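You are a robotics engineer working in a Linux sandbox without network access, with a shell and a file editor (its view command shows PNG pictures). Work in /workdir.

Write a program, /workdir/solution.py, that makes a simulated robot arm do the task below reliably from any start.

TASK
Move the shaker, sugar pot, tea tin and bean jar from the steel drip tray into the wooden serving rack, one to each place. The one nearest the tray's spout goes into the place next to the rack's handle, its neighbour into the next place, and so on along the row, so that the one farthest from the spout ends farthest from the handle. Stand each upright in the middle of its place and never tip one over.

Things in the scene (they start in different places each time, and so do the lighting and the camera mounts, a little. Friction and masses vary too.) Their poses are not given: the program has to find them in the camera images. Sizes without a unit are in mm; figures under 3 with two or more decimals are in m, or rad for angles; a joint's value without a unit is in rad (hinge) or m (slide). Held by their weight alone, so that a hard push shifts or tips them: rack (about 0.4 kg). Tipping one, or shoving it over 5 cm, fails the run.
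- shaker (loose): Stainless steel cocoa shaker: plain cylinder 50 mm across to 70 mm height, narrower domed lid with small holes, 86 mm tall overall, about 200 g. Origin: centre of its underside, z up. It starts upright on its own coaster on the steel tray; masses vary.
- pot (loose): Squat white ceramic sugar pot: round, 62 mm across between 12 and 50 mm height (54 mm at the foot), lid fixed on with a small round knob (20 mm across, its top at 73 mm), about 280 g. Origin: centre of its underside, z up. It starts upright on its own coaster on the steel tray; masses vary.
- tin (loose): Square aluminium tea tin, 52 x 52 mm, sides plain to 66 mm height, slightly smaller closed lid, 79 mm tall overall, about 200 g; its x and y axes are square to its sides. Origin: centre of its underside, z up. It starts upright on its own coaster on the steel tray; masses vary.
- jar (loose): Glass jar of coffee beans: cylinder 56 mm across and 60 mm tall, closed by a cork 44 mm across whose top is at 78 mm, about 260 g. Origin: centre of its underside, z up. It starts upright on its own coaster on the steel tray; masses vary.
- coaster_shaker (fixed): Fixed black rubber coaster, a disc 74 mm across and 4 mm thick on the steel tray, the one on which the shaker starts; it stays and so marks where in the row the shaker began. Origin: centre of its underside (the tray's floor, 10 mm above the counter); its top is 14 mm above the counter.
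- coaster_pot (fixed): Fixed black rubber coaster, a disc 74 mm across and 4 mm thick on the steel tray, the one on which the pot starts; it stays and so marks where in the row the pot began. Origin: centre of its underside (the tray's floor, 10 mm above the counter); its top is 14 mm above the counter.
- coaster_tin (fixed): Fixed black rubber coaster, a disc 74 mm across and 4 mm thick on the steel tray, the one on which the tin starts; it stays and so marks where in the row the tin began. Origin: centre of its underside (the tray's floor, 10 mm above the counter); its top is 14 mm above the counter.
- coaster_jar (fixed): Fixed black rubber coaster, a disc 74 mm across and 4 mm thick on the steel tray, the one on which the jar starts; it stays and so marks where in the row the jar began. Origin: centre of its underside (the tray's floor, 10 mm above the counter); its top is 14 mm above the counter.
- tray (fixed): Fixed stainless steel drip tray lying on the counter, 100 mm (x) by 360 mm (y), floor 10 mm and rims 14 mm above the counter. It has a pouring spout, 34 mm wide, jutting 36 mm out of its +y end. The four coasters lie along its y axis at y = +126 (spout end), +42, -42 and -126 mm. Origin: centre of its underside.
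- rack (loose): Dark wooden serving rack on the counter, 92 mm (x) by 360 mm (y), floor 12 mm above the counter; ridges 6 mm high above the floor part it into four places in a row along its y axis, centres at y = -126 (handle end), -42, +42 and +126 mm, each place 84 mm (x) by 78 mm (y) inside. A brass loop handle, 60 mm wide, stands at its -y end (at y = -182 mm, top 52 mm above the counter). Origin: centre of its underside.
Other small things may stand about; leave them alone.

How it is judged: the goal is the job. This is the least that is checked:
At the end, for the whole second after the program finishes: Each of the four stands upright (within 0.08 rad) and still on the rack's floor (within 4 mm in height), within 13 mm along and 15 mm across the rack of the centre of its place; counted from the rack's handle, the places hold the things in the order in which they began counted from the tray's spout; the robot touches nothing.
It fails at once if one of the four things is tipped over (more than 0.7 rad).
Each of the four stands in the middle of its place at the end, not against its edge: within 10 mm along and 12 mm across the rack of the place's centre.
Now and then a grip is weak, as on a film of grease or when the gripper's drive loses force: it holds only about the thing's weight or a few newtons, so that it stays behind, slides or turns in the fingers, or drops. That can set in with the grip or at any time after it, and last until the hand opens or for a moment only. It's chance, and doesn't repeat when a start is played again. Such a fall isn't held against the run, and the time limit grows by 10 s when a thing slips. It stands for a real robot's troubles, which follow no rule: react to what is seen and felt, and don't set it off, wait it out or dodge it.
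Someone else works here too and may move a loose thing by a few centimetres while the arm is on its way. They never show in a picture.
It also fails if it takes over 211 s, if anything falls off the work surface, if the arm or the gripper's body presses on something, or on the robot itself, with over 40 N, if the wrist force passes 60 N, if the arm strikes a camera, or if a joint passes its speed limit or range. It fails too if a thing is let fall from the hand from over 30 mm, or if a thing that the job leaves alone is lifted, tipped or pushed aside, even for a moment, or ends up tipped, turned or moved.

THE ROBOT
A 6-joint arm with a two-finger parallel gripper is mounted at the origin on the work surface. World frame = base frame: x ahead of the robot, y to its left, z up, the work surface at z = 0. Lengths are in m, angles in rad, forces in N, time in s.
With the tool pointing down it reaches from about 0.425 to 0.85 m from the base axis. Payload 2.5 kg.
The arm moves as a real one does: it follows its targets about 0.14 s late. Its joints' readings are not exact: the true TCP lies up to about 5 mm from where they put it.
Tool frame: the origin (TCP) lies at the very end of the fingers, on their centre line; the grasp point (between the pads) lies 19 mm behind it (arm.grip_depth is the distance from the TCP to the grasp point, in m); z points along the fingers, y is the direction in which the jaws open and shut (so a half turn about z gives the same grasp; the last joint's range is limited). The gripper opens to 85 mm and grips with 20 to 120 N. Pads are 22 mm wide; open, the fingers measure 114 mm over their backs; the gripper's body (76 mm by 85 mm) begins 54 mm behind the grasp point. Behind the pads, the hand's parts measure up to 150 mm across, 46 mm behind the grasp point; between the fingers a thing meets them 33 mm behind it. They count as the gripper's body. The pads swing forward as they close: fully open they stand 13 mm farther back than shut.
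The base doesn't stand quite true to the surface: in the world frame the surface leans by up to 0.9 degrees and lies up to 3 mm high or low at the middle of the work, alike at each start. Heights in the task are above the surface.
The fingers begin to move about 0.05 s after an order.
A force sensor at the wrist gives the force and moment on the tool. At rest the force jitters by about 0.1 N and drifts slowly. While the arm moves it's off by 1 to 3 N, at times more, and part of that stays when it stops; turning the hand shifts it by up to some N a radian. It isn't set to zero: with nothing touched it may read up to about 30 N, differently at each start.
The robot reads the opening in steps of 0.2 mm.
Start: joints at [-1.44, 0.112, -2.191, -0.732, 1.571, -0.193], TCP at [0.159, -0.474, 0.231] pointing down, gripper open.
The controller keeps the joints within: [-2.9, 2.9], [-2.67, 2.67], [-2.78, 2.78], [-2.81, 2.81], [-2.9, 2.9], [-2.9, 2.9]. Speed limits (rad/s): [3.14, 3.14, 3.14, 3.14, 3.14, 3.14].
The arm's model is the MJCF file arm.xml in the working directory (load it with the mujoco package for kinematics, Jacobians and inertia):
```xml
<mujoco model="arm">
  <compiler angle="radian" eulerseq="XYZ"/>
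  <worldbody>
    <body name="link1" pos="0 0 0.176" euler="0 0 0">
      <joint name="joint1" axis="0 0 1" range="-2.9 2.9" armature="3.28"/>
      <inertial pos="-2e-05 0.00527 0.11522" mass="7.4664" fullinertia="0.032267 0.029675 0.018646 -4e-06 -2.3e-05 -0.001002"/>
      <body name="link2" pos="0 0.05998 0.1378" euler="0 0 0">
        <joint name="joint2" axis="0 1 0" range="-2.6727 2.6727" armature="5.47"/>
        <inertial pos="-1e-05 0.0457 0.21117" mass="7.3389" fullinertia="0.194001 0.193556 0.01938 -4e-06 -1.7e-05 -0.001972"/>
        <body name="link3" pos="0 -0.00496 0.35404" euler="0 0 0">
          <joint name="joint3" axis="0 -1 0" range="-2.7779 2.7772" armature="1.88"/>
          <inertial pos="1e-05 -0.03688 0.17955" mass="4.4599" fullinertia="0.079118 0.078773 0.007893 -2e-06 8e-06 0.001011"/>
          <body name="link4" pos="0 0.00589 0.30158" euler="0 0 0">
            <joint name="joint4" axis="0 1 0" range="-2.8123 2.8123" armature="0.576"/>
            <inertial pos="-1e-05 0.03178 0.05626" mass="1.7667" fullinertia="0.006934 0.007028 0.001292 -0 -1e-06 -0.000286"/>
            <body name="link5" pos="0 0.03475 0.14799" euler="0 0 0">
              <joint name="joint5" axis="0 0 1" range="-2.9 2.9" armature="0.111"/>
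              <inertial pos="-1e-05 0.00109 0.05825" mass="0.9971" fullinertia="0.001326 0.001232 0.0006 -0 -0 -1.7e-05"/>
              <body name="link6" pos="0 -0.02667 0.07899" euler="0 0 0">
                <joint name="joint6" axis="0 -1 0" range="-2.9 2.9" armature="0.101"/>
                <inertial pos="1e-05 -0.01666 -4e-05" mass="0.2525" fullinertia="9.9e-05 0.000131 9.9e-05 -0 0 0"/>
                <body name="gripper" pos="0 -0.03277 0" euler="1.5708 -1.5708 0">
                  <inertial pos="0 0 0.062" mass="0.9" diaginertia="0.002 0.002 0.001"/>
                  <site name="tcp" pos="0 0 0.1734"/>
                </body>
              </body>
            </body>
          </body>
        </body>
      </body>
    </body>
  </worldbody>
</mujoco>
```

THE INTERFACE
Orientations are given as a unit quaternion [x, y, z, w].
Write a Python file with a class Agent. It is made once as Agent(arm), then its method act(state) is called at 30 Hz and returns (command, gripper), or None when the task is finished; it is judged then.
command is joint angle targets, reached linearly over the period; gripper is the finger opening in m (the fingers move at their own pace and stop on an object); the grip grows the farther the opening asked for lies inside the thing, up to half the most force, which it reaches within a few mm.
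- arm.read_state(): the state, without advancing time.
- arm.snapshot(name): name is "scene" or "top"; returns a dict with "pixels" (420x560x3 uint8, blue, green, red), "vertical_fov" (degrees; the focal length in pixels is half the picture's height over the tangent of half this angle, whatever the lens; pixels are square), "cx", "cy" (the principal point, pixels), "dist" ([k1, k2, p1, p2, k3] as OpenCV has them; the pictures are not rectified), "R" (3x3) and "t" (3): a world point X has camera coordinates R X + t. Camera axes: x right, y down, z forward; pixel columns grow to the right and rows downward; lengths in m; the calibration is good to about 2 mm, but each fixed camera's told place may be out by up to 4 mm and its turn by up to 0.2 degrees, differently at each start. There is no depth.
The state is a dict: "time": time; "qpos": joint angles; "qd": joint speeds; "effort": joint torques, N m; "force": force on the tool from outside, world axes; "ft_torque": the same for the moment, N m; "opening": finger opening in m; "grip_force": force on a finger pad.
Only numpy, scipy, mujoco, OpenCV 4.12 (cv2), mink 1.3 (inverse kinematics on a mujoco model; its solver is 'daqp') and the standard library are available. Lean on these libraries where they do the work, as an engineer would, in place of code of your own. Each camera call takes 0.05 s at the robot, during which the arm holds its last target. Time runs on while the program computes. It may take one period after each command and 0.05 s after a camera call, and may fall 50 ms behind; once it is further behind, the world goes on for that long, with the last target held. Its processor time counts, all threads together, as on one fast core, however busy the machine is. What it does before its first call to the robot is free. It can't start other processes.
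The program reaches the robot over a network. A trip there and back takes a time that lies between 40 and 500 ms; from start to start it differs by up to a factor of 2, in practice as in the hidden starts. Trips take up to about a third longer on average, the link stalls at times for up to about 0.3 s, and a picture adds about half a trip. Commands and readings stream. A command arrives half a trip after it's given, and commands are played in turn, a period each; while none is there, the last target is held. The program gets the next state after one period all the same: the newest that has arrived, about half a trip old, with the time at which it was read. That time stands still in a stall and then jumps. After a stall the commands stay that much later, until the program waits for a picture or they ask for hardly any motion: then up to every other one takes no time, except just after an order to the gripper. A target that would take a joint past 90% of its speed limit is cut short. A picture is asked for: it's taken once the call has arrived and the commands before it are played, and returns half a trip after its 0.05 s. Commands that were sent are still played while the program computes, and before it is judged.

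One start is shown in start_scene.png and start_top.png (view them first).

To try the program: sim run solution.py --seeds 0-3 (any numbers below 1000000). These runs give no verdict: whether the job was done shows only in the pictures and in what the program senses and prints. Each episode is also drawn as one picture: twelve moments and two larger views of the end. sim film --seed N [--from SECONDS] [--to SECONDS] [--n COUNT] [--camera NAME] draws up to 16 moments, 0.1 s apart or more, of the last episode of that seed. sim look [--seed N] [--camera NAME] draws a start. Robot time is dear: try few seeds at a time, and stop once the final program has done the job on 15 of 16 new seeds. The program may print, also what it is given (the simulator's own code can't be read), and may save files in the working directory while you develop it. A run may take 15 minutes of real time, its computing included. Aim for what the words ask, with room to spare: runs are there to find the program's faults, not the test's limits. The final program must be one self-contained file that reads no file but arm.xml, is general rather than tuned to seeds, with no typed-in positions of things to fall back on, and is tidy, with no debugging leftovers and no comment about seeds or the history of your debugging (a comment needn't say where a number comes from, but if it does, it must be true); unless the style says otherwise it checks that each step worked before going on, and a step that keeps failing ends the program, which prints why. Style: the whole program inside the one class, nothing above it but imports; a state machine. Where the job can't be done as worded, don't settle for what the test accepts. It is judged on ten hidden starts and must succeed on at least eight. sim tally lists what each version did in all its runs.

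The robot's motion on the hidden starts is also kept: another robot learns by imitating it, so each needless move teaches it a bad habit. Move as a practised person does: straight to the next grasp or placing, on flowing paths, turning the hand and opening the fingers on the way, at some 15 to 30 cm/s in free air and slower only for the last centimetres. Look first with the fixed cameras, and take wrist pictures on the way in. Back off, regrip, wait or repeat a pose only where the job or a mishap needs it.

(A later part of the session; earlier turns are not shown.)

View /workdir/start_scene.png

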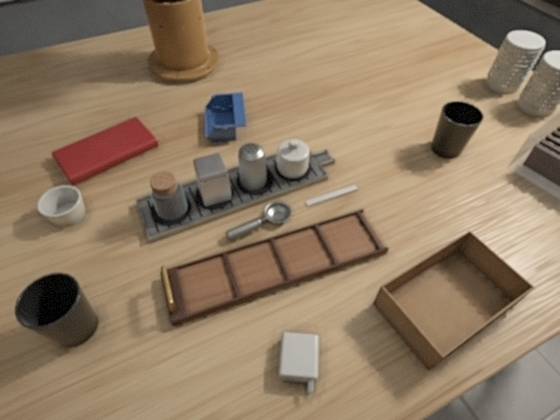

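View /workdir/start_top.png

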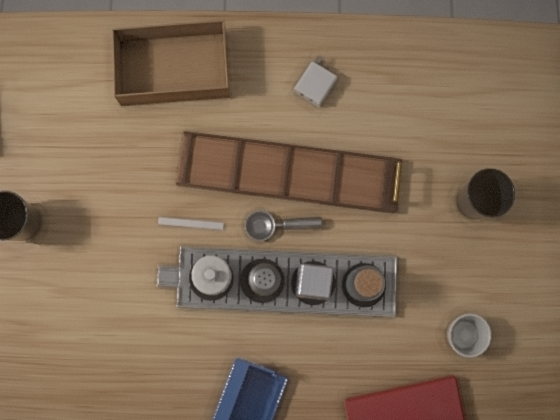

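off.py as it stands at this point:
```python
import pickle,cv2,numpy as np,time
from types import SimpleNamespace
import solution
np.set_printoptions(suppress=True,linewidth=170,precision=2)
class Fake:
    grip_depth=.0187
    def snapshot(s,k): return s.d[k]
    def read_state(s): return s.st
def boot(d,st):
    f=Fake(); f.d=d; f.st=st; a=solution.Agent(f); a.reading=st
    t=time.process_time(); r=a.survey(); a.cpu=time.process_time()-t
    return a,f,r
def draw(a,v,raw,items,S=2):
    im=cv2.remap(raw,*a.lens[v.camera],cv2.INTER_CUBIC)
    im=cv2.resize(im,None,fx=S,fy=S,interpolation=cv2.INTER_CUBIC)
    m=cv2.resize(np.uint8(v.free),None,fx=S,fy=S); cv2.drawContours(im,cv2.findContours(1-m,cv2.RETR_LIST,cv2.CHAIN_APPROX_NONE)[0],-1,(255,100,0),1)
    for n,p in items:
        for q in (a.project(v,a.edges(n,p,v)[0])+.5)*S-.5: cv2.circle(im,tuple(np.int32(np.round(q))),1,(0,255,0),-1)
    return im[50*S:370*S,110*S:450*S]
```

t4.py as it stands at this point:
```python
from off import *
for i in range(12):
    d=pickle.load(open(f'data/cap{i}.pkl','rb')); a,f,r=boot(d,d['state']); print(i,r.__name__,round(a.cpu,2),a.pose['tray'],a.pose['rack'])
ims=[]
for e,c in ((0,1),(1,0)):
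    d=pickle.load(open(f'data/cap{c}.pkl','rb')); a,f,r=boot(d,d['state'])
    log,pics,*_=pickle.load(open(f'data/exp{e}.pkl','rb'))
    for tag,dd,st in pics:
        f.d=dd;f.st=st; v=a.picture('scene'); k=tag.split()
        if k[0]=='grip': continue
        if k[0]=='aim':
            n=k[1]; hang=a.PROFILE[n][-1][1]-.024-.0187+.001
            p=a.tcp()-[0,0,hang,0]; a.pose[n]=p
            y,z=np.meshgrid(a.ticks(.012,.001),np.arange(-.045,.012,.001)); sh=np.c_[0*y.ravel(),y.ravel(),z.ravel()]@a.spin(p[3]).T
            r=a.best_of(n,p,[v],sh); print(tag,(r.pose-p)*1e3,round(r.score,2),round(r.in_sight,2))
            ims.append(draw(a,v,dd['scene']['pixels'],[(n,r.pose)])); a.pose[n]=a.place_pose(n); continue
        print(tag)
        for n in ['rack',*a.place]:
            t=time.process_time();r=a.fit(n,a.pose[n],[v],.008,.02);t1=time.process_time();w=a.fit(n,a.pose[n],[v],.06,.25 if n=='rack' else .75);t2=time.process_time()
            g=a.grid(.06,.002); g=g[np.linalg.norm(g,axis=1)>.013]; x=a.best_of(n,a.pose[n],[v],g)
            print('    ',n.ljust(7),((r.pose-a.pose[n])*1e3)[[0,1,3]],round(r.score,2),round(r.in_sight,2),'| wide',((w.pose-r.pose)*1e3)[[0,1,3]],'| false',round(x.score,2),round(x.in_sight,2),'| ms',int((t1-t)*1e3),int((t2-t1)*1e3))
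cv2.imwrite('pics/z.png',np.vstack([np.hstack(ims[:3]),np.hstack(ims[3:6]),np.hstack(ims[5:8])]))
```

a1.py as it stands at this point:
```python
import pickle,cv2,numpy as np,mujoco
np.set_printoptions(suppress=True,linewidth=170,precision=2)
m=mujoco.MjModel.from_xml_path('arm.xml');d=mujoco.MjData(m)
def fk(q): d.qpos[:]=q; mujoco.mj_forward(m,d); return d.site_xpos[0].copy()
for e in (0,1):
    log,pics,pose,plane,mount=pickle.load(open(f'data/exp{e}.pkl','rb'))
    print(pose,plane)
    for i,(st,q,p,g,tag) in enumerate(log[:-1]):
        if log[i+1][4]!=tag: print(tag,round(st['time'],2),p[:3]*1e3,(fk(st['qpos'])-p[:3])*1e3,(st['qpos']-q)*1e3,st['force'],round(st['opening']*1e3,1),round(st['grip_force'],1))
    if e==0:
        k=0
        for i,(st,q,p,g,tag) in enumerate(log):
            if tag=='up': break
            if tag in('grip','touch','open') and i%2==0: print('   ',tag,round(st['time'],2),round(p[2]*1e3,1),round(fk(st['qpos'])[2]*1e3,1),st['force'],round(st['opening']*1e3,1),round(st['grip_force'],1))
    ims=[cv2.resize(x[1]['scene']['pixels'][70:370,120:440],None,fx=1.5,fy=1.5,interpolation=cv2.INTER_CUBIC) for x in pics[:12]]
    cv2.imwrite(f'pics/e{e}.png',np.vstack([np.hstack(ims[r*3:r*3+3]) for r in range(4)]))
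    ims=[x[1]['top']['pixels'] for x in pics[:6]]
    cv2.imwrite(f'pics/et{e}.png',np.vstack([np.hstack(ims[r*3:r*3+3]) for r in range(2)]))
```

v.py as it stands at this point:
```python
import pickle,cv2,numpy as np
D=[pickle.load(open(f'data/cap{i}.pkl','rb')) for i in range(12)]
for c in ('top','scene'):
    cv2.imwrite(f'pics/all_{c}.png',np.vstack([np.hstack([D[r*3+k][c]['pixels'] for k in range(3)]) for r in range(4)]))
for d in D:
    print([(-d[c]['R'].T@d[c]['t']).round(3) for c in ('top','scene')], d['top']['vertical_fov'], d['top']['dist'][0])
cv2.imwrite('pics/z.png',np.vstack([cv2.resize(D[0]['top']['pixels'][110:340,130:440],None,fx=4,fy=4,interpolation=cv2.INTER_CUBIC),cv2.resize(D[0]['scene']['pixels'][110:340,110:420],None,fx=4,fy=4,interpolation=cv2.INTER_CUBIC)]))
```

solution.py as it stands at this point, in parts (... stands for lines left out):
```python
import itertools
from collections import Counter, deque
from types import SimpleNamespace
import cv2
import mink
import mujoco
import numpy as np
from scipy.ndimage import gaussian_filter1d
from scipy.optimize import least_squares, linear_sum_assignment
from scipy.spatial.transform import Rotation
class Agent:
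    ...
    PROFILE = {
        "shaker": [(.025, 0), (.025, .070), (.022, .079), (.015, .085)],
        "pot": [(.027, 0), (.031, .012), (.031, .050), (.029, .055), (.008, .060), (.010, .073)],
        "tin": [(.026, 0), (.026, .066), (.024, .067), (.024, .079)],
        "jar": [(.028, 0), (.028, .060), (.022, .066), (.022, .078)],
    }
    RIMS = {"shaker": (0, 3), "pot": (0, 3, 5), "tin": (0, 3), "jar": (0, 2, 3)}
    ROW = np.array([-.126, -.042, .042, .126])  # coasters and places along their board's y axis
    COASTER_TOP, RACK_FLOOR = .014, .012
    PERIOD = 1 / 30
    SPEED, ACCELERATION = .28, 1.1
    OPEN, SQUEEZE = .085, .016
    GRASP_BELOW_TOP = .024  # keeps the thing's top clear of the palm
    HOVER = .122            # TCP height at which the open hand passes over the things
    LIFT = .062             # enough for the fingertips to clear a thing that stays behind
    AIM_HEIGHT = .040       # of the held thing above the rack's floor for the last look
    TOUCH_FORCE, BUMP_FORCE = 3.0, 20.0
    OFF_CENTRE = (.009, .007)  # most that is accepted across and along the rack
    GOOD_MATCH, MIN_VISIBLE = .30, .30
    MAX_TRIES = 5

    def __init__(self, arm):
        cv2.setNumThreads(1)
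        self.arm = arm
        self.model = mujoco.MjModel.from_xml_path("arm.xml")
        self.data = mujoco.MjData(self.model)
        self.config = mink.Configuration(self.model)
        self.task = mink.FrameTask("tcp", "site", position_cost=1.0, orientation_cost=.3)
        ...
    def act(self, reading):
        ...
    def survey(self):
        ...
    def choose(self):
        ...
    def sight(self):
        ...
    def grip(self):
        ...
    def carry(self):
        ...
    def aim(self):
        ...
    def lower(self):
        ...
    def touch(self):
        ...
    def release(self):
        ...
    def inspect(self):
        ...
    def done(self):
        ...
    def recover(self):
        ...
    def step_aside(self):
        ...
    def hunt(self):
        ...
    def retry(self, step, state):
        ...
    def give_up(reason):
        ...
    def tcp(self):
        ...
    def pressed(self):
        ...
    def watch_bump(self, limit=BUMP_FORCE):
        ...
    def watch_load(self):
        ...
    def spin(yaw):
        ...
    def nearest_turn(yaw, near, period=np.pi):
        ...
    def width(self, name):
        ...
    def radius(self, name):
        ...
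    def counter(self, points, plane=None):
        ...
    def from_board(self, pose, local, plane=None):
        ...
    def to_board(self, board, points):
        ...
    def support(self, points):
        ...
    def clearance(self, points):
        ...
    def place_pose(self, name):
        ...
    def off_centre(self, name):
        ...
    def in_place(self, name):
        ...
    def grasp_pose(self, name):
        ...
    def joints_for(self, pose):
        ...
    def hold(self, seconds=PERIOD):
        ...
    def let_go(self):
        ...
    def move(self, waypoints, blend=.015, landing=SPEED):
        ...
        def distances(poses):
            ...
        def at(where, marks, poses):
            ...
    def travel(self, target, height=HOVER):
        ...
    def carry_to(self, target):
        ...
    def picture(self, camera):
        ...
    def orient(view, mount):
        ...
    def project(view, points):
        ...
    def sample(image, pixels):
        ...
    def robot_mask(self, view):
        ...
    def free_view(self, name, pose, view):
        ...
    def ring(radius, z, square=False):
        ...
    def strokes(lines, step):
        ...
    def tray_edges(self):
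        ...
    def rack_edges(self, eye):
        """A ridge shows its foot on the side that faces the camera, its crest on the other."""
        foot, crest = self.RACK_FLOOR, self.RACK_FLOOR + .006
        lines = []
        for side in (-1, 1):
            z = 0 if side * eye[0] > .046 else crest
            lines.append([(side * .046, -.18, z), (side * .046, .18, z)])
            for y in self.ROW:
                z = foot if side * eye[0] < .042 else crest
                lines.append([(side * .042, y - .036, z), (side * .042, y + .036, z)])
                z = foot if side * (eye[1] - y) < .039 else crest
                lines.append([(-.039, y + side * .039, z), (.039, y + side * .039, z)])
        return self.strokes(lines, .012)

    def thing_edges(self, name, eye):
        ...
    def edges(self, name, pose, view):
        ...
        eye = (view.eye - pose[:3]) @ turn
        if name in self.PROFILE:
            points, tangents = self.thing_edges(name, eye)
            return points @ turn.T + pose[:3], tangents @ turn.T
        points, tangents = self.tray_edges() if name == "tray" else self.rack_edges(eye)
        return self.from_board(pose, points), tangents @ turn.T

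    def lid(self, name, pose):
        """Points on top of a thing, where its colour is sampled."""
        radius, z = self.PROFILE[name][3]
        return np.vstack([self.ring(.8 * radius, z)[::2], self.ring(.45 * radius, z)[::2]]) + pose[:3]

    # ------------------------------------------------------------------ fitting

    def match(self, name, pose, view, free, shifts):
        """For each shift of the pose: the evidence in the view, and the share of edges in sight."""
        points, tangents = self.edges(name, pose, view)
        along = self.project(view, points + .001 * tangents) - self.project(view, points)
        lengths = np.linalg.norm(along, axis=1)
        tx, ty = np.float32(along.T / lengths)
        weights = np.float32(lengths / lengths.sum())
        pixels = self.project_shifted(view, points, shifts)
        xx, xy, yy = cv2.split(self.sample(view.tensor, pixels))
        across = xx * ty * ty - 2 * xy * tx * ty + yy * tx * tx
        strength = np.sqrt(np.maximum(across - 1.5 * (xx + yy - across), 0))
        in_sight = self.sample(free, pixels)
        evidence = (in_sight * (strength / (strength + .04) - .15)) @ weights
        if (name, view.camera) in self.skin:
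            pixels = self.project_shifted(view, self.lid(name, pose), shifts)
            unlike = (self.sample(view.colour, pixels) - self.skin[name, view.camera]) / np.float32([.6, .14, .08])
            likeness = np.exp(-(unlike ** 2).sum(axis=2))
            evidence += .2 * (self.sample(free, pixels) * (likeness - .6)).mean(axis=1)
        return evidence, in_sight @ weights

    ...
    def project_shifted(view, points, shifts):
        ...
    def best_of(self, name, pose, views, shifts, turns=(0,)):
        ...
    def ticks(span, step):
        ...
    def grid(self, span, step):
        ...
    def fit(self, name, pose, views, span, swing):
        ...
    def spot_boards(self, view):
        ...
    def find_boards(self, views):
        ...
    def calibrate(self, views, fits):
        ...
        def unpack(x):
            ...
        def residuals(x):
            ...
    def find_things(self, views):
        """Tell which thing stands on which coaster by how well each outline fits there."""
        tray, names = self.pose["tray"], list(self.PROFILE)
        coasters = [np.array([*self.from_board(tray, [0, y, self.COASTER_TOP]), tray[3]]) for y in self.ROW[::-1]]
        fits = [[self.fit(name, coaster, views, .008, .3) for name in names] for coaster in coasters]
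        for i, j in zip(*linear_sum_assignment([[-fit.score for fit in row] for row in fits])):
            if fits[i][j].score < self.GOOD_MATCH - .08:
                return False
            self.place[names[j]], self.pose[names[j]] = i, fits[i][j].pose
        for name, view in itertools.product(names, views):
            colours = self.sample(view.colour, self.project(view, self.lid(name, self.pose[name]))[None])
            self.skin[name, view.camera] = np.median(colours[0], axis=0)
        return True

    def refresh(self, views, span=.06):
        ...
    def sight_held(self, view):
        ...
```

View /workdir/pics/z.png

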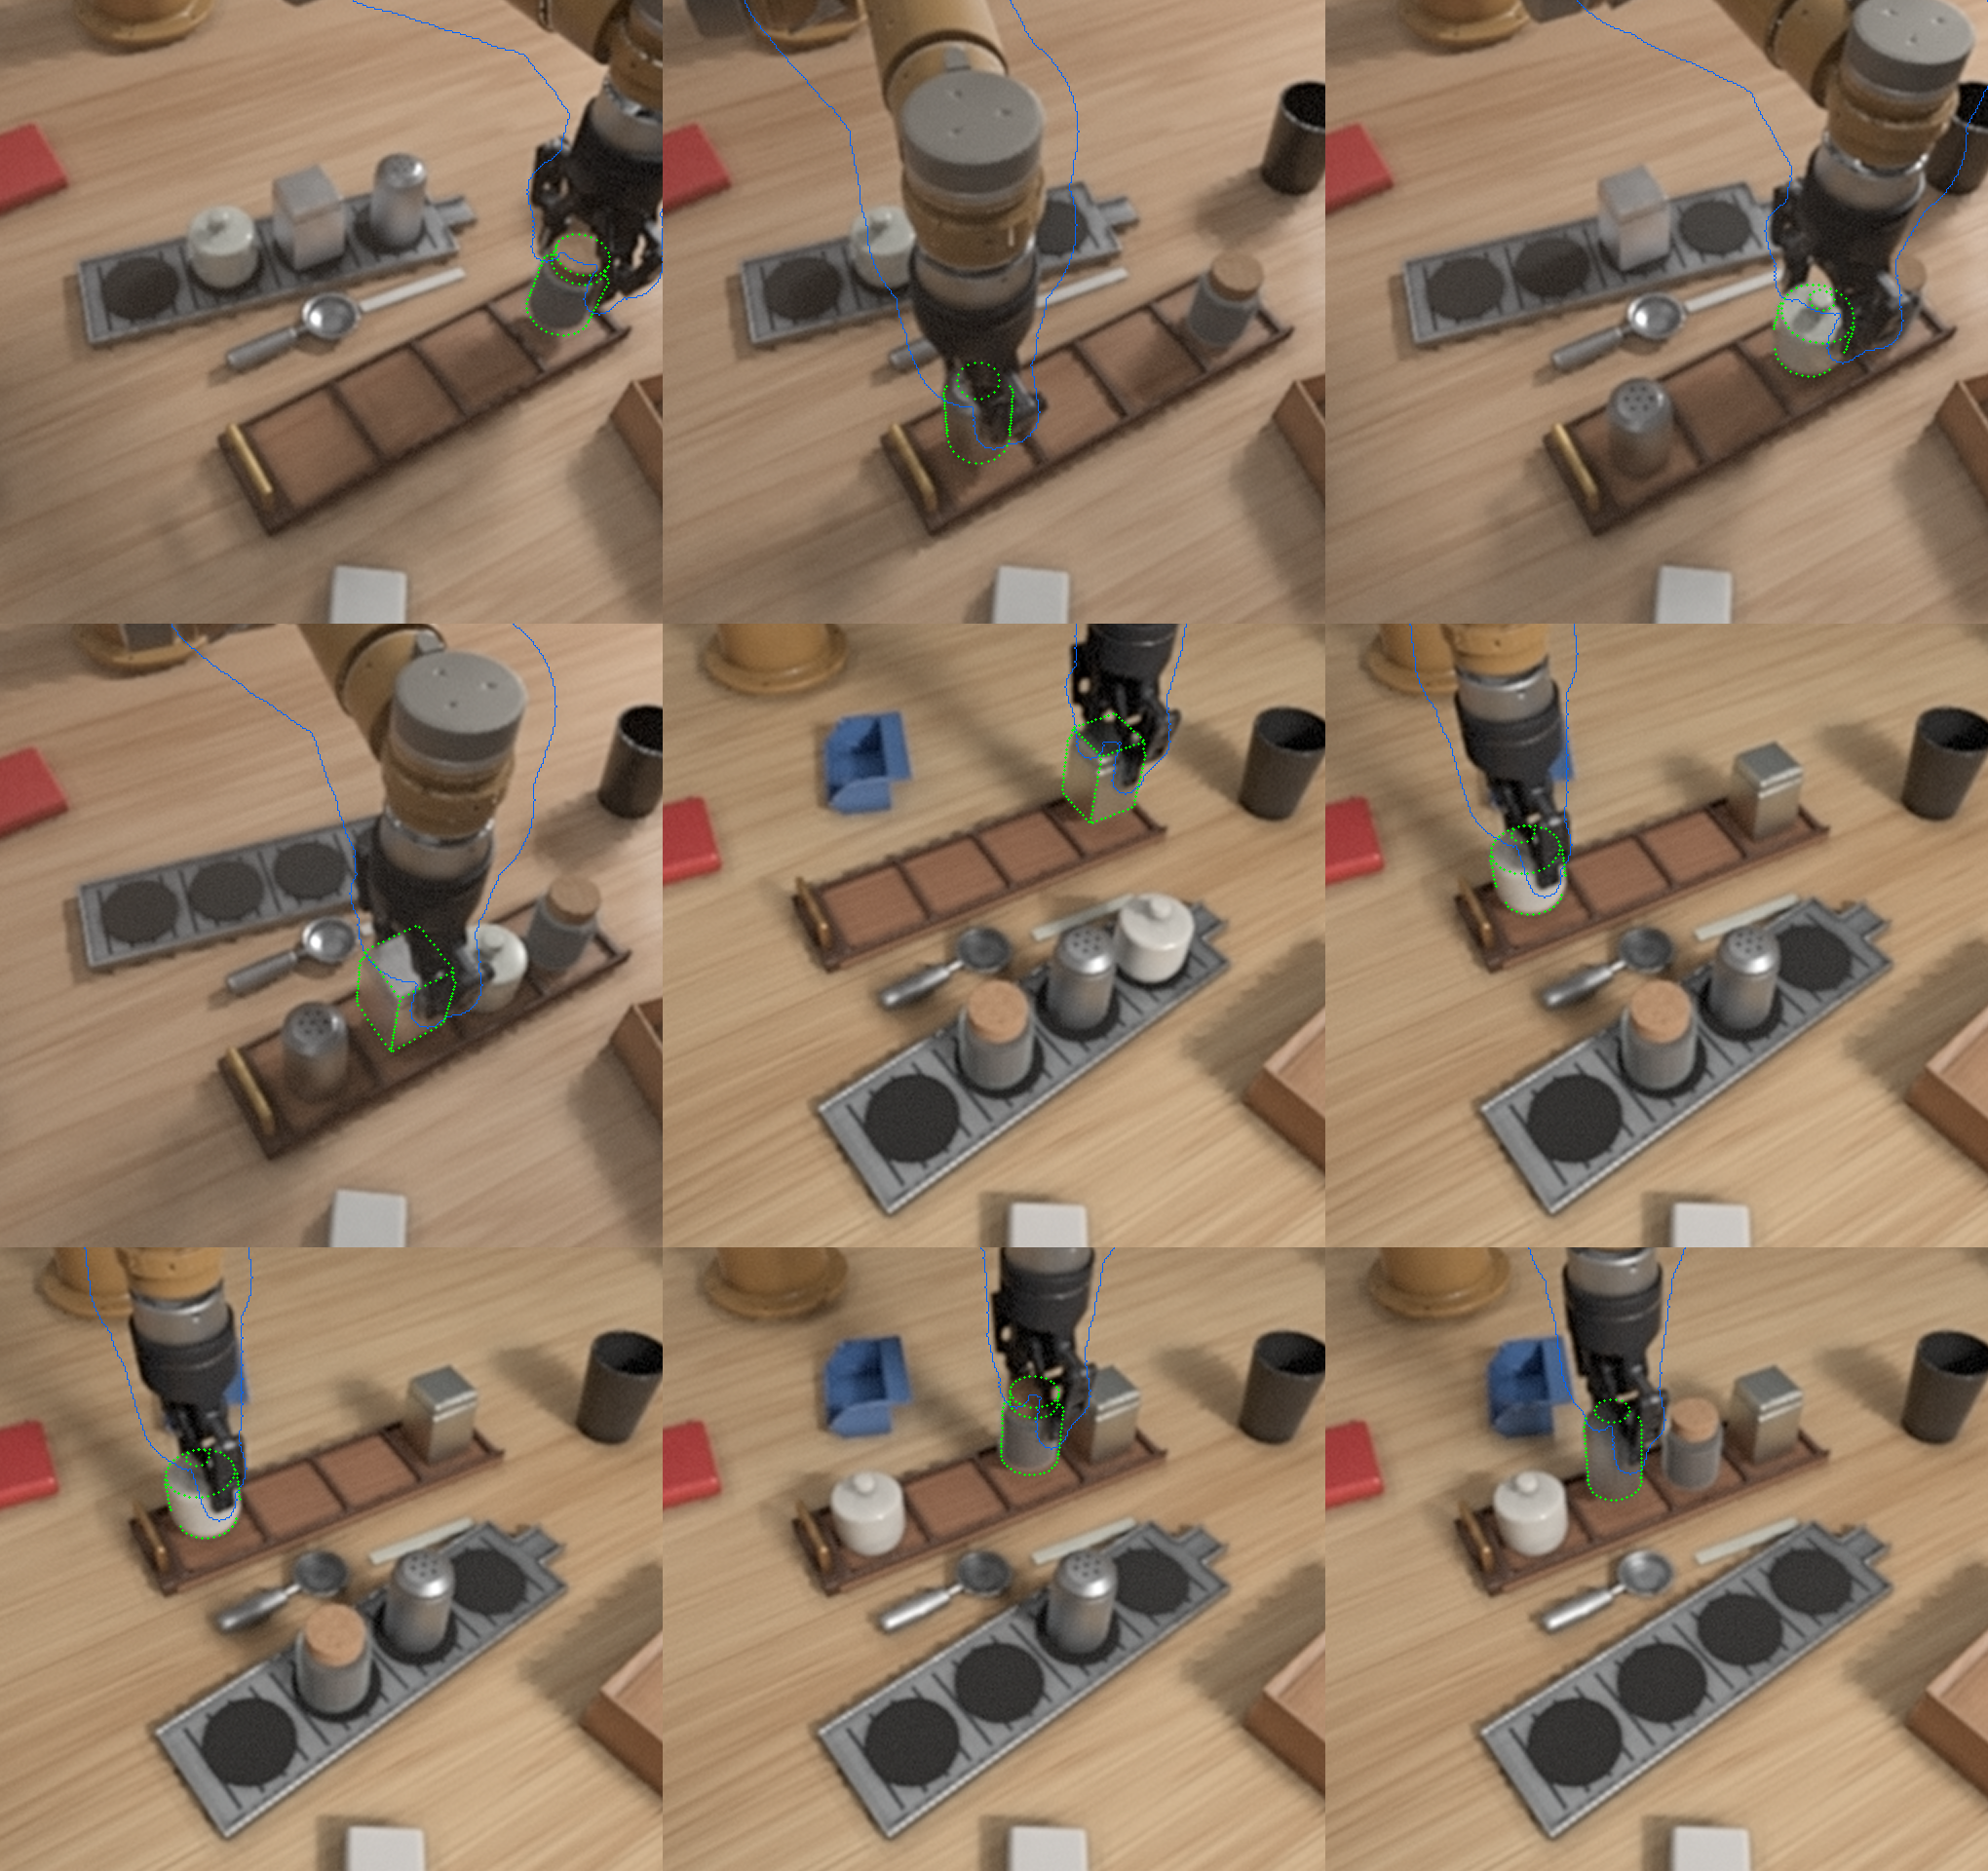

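```bash
cd /workdir; python - <<'E'
s=open('solution.py').read()
a=s.index('    def lid(self'); b=s.index('    # ------------------------------------------------------------------ fitting')
s=s[:a]+'''    def surface(self, name, pose, view):
        """Points where a thing's colours are sampled: its top and, for the scene camera, its front."""
        radius, z = self.PROFILE[name][3]
        points = [self.ring(share * radius, z)[::3] for share in (.8, .4)]
        if view.camera == "scene":
            toward = view.eye - pose[:3]
            angles = np.arctan2(toward[1], toward[0]) + self.ticks(.9, .45)
            radius = self.width(name) / 2
            points += [np.c_[radius * np.cos(angles), radius * np.sin(angles), np.full(5, z)] for z in (.012, .026, .04, .052)]
        return np.vstack(points) + pose[:3]

'''+s[b:]
s=s.replace('self.lid(name, pose)','self.surface(name, pose, view)')
s=s.replace('''            colours = self.sample(view.colour, self.project(view, self.lid(name, self.pose[name]))[None])
            self.skin[name, view.camera] = np.median(colours[0], axis=0)''','''            pixels = self.project(view, self.surface(name, self.pose[name], view))
            self.skin[name, view.camera] = self.sample(view.colour, pixels[None])''')
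s=s.replace('(strength + .04) - .15','(strength + self.K1) - .15').replace('1.5 * (xx + yy','self.K2 * (xx + yy').replace('np.float32([.6, .14, .08])','np.float32(self.K3)').replace('evidence += .2 * (self.sample(free, pixels) * (likeness - .6))','evidence += self.K4 * (self.sample(free, pixels) * (likeness - .5))')
s=s.replace('    MAX_TRIES = 5\n','    MAX_TRIES = 5\n    K1,K2,K3,K4=.04,1.5,(.6,.14,.08),.2\n')
s=s.replace('''        lines = []
        for side in (-1, 1):
            z = 0 if''','''        lines = [[(-.046, -.186, z), (.046, -.186, z)] for z in [0 if eye[1] < -.186 else crest]]
        lines += [[(-.03, y, .049), (.03, y, .049)] for y in (-.186, -.178)]
        for side in (-1, 1):
            z = 0 if''')
open('solution.py','w').write(s)
E
cat > t5.py <<'E'
from off import *
import io,contextlib
cases=[]
for e,c in ((0,1),(1,0)):
    d=pickle.load(open(f'data/cap{c}.pkl','rb')); a,f,r=boot(d,d['state'])
    log,pics,*_=pickle.load(open(f'data/exp{e}.pkl','rb'))
    for tag,dd,st in pics:
        f.d=dd;f.st=st; v=a.picture('scene'); k=tag.split()
        if k[0]=='grip': continue
        if k[0]=='aim': a.pose[k[1]]=a.place_pose(k[1]); continue
        cases.append((a,v,{n:p.copy() for n,p in a.pose.items()}))
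def ev(K):
    solution.Agent.K1,solution.Agent.K2,solution.Agent.K3,solution.Agent.K4=K
    R={}
    for a,v,P in cases:
        a.pose=P
        for n in ['rack',*a.place]:
            r=a.fit(n,P[n],[v],.006,.02)
            if r.in_sight<.5: continue
            g=a.grid(.06,.003); g=g[np.linalg.norm(g+P[n][:3]-r.pose[:3],axis=1)>.014]
            if n!='rack':
              for o in a.place:
                if o!=n: g=g[np.linalg.norm(g[:,:2]+P[n][:2]-P[o][:2],axis=1)>.045]
            x=a.best_of(n,P[n],[v],g)
            R.setdefault(n,[]).append((r.score,x.score))
    print(K,' '.join(f"{n} {np.min(x,0)[0]:.2f}/{np.max(x,0)[1]:.2f} d{np.min(np.subtract(*np.transpose(x))):.2f}" for n,x in sorted(R.items())))
for K in [(.04,1.5,(.6,.14,.08),.2),(.04,1.5,(.4,.14,.08),.4),(.02,1.5,(.4,.14,.08),.4),(.02,4,(.4,.14,.08),.4),(.02,10,(.4,.14,.08),.4),(.01,10,(.4,.14,.08),.4),(.02,4,(.3,.2,.08),.4),(.02,4,(.4,.2,.1),.6)]: ev(K)
# pot model bias
import itertools
solution.Agent.K1,solution.Agent.K2=.02,4
B=[]
for i in range(12):
    d=pickle.load(open(f'data/cap{i}.pkl','rb'))
    with contextlib.redirect_stdout(io.StringIO()): a,f,r=boot(d,d['state'])
    a.skin={}; B.append((a,a.picture('top'),a.picture('scene')))
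def bias(n):
    r=[(a.fit(n,a.pose[n],[t],.004,.1),a.fit(n,a.pose[n],[s],.004,.1)) for a,t,s in B]
    return np.mean([(y.pose-x.pose)[:2] for x,y in r],0)*1e3, np.mean([(x.score,y.score) for x,y in r],0)
for n in a.PROFILE: print(n,*bias(n))
for r,z in itertools.product((.028,.029,.030),(.051,.053,.055)):
    a.PROFILE['pot'][3]=(r,z); print(r,z,*bias('pot'))
E
export OMP_NUM_THREADS=1 OPENBLAS_NUM_THREADS=1; python t5.py
```

```text
From the spout: shaker, tin, pot, jar
From the spout: pot, shaker, jar, tin
(0.04, 1.5, (0.6, 0.14, 0.08), 0.2) jar 0.44/0.34 d0.14 pot 0.48/0.29 d0.21 rack 0.39/0.43 d0.07 shaker 0.27/0.46 d0.07 tin 0.30/0.33 d0.12
(0.04, 1.5, (0.4, 0.14, 0.08), 0.4) jar 0.51/0.36 d0.18 pot 0.57/0.33 d0.30 rack 0.39/0.43 d0.07 shaker 0.23/0.48 d0.05 tin 0.23/0.36 d0.10
(0.02, 1.5, (0.4, 0.14, 0.08), 0.4) jar 0.62/0.46 d0.20 pot 0.69/0.44 d0.31 rack 0.51/0.53 d0.03 shaker 0.37/0.58 d0.08 tin 0.34/0.47 d0.13
(0.02, 4, (0.4, 0.14, 0.08), 0.4) jar 0.51/0.41 d0.19 pot 0.62/0.27 d0.37 rack 0.47/0.51 d0.12 shaker 0.24/0.43 d0.06 tin 0.26/0.35 d0.12
(0.02, 10, (0.4, 0.14, 0.08), 0.4) jar 0.42/0.26 d0.22 pot 0.54/0.20 d0.38 rack 0.36/0.48 d0.04 shaker 0.14/0.31 d0.04 tin 0.14/0.26 d0.07
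(0.01, 10, (0.4, 0.14, 0.08), 0.4) jar 0.48/0.31 d0.24 pot 0.60/0.23 d0.41 rack 0.45/0.55 d0.05 shaker 0.20/0.35 d0.06 tin 0.21/0.30 d0.10
(0.02, 4, (0.3, 0.2, 0.08), 0.4) jar 0.51/0.39 d0.19 pot 0.62/0.25 d0.40 rack 0.47/0.51 d0.12 shaker 0.28/0.41 d0.09 tin 0.29/0.35 d0.12
(0.02, 4, (0.4, 0.2, 0.1), 0.6) jar 0.61/0.47 d0.22 pot 0.71/0.33 d0.43 rack 0.47/0.51 d0.12 shaker 0.28/0.49 d0.04 tin 0.28/0.44 d0.12
shaker [-1.21  2.21] [0.6  0.41]
pot [ 3.46 -1.  ] [0.6  0.52]
tin [ 1.   -0.46] [0.56 0.49]
jar [ 1.12 -1.13] [0.66 0.44]
0.028 0.051 [0.83 0.33] [0.51 0.5 ]
0.028 0.053 [ 2.67 -0.71] [0.52 0.5 ]
0.028 0.055 [ 3.83 -0.88] [0.53 0.49]
0.029 0.051 [ 1.33 -0.25] [0.59 0.53]
0.029 0.053 [ 2.46 -0.71] [0.6  0.53]
0.029 0.055 [ 3.46 -1.  ] [0.6  0.52]
0.03 0.051 [0.71 0.17] [0.63 0.53]
0.03 0.053 [ 1.96 -0.54] [0.63 0.55]
0.03 0.055 [ 3.25 -0.88] [0.64 0.54]
```

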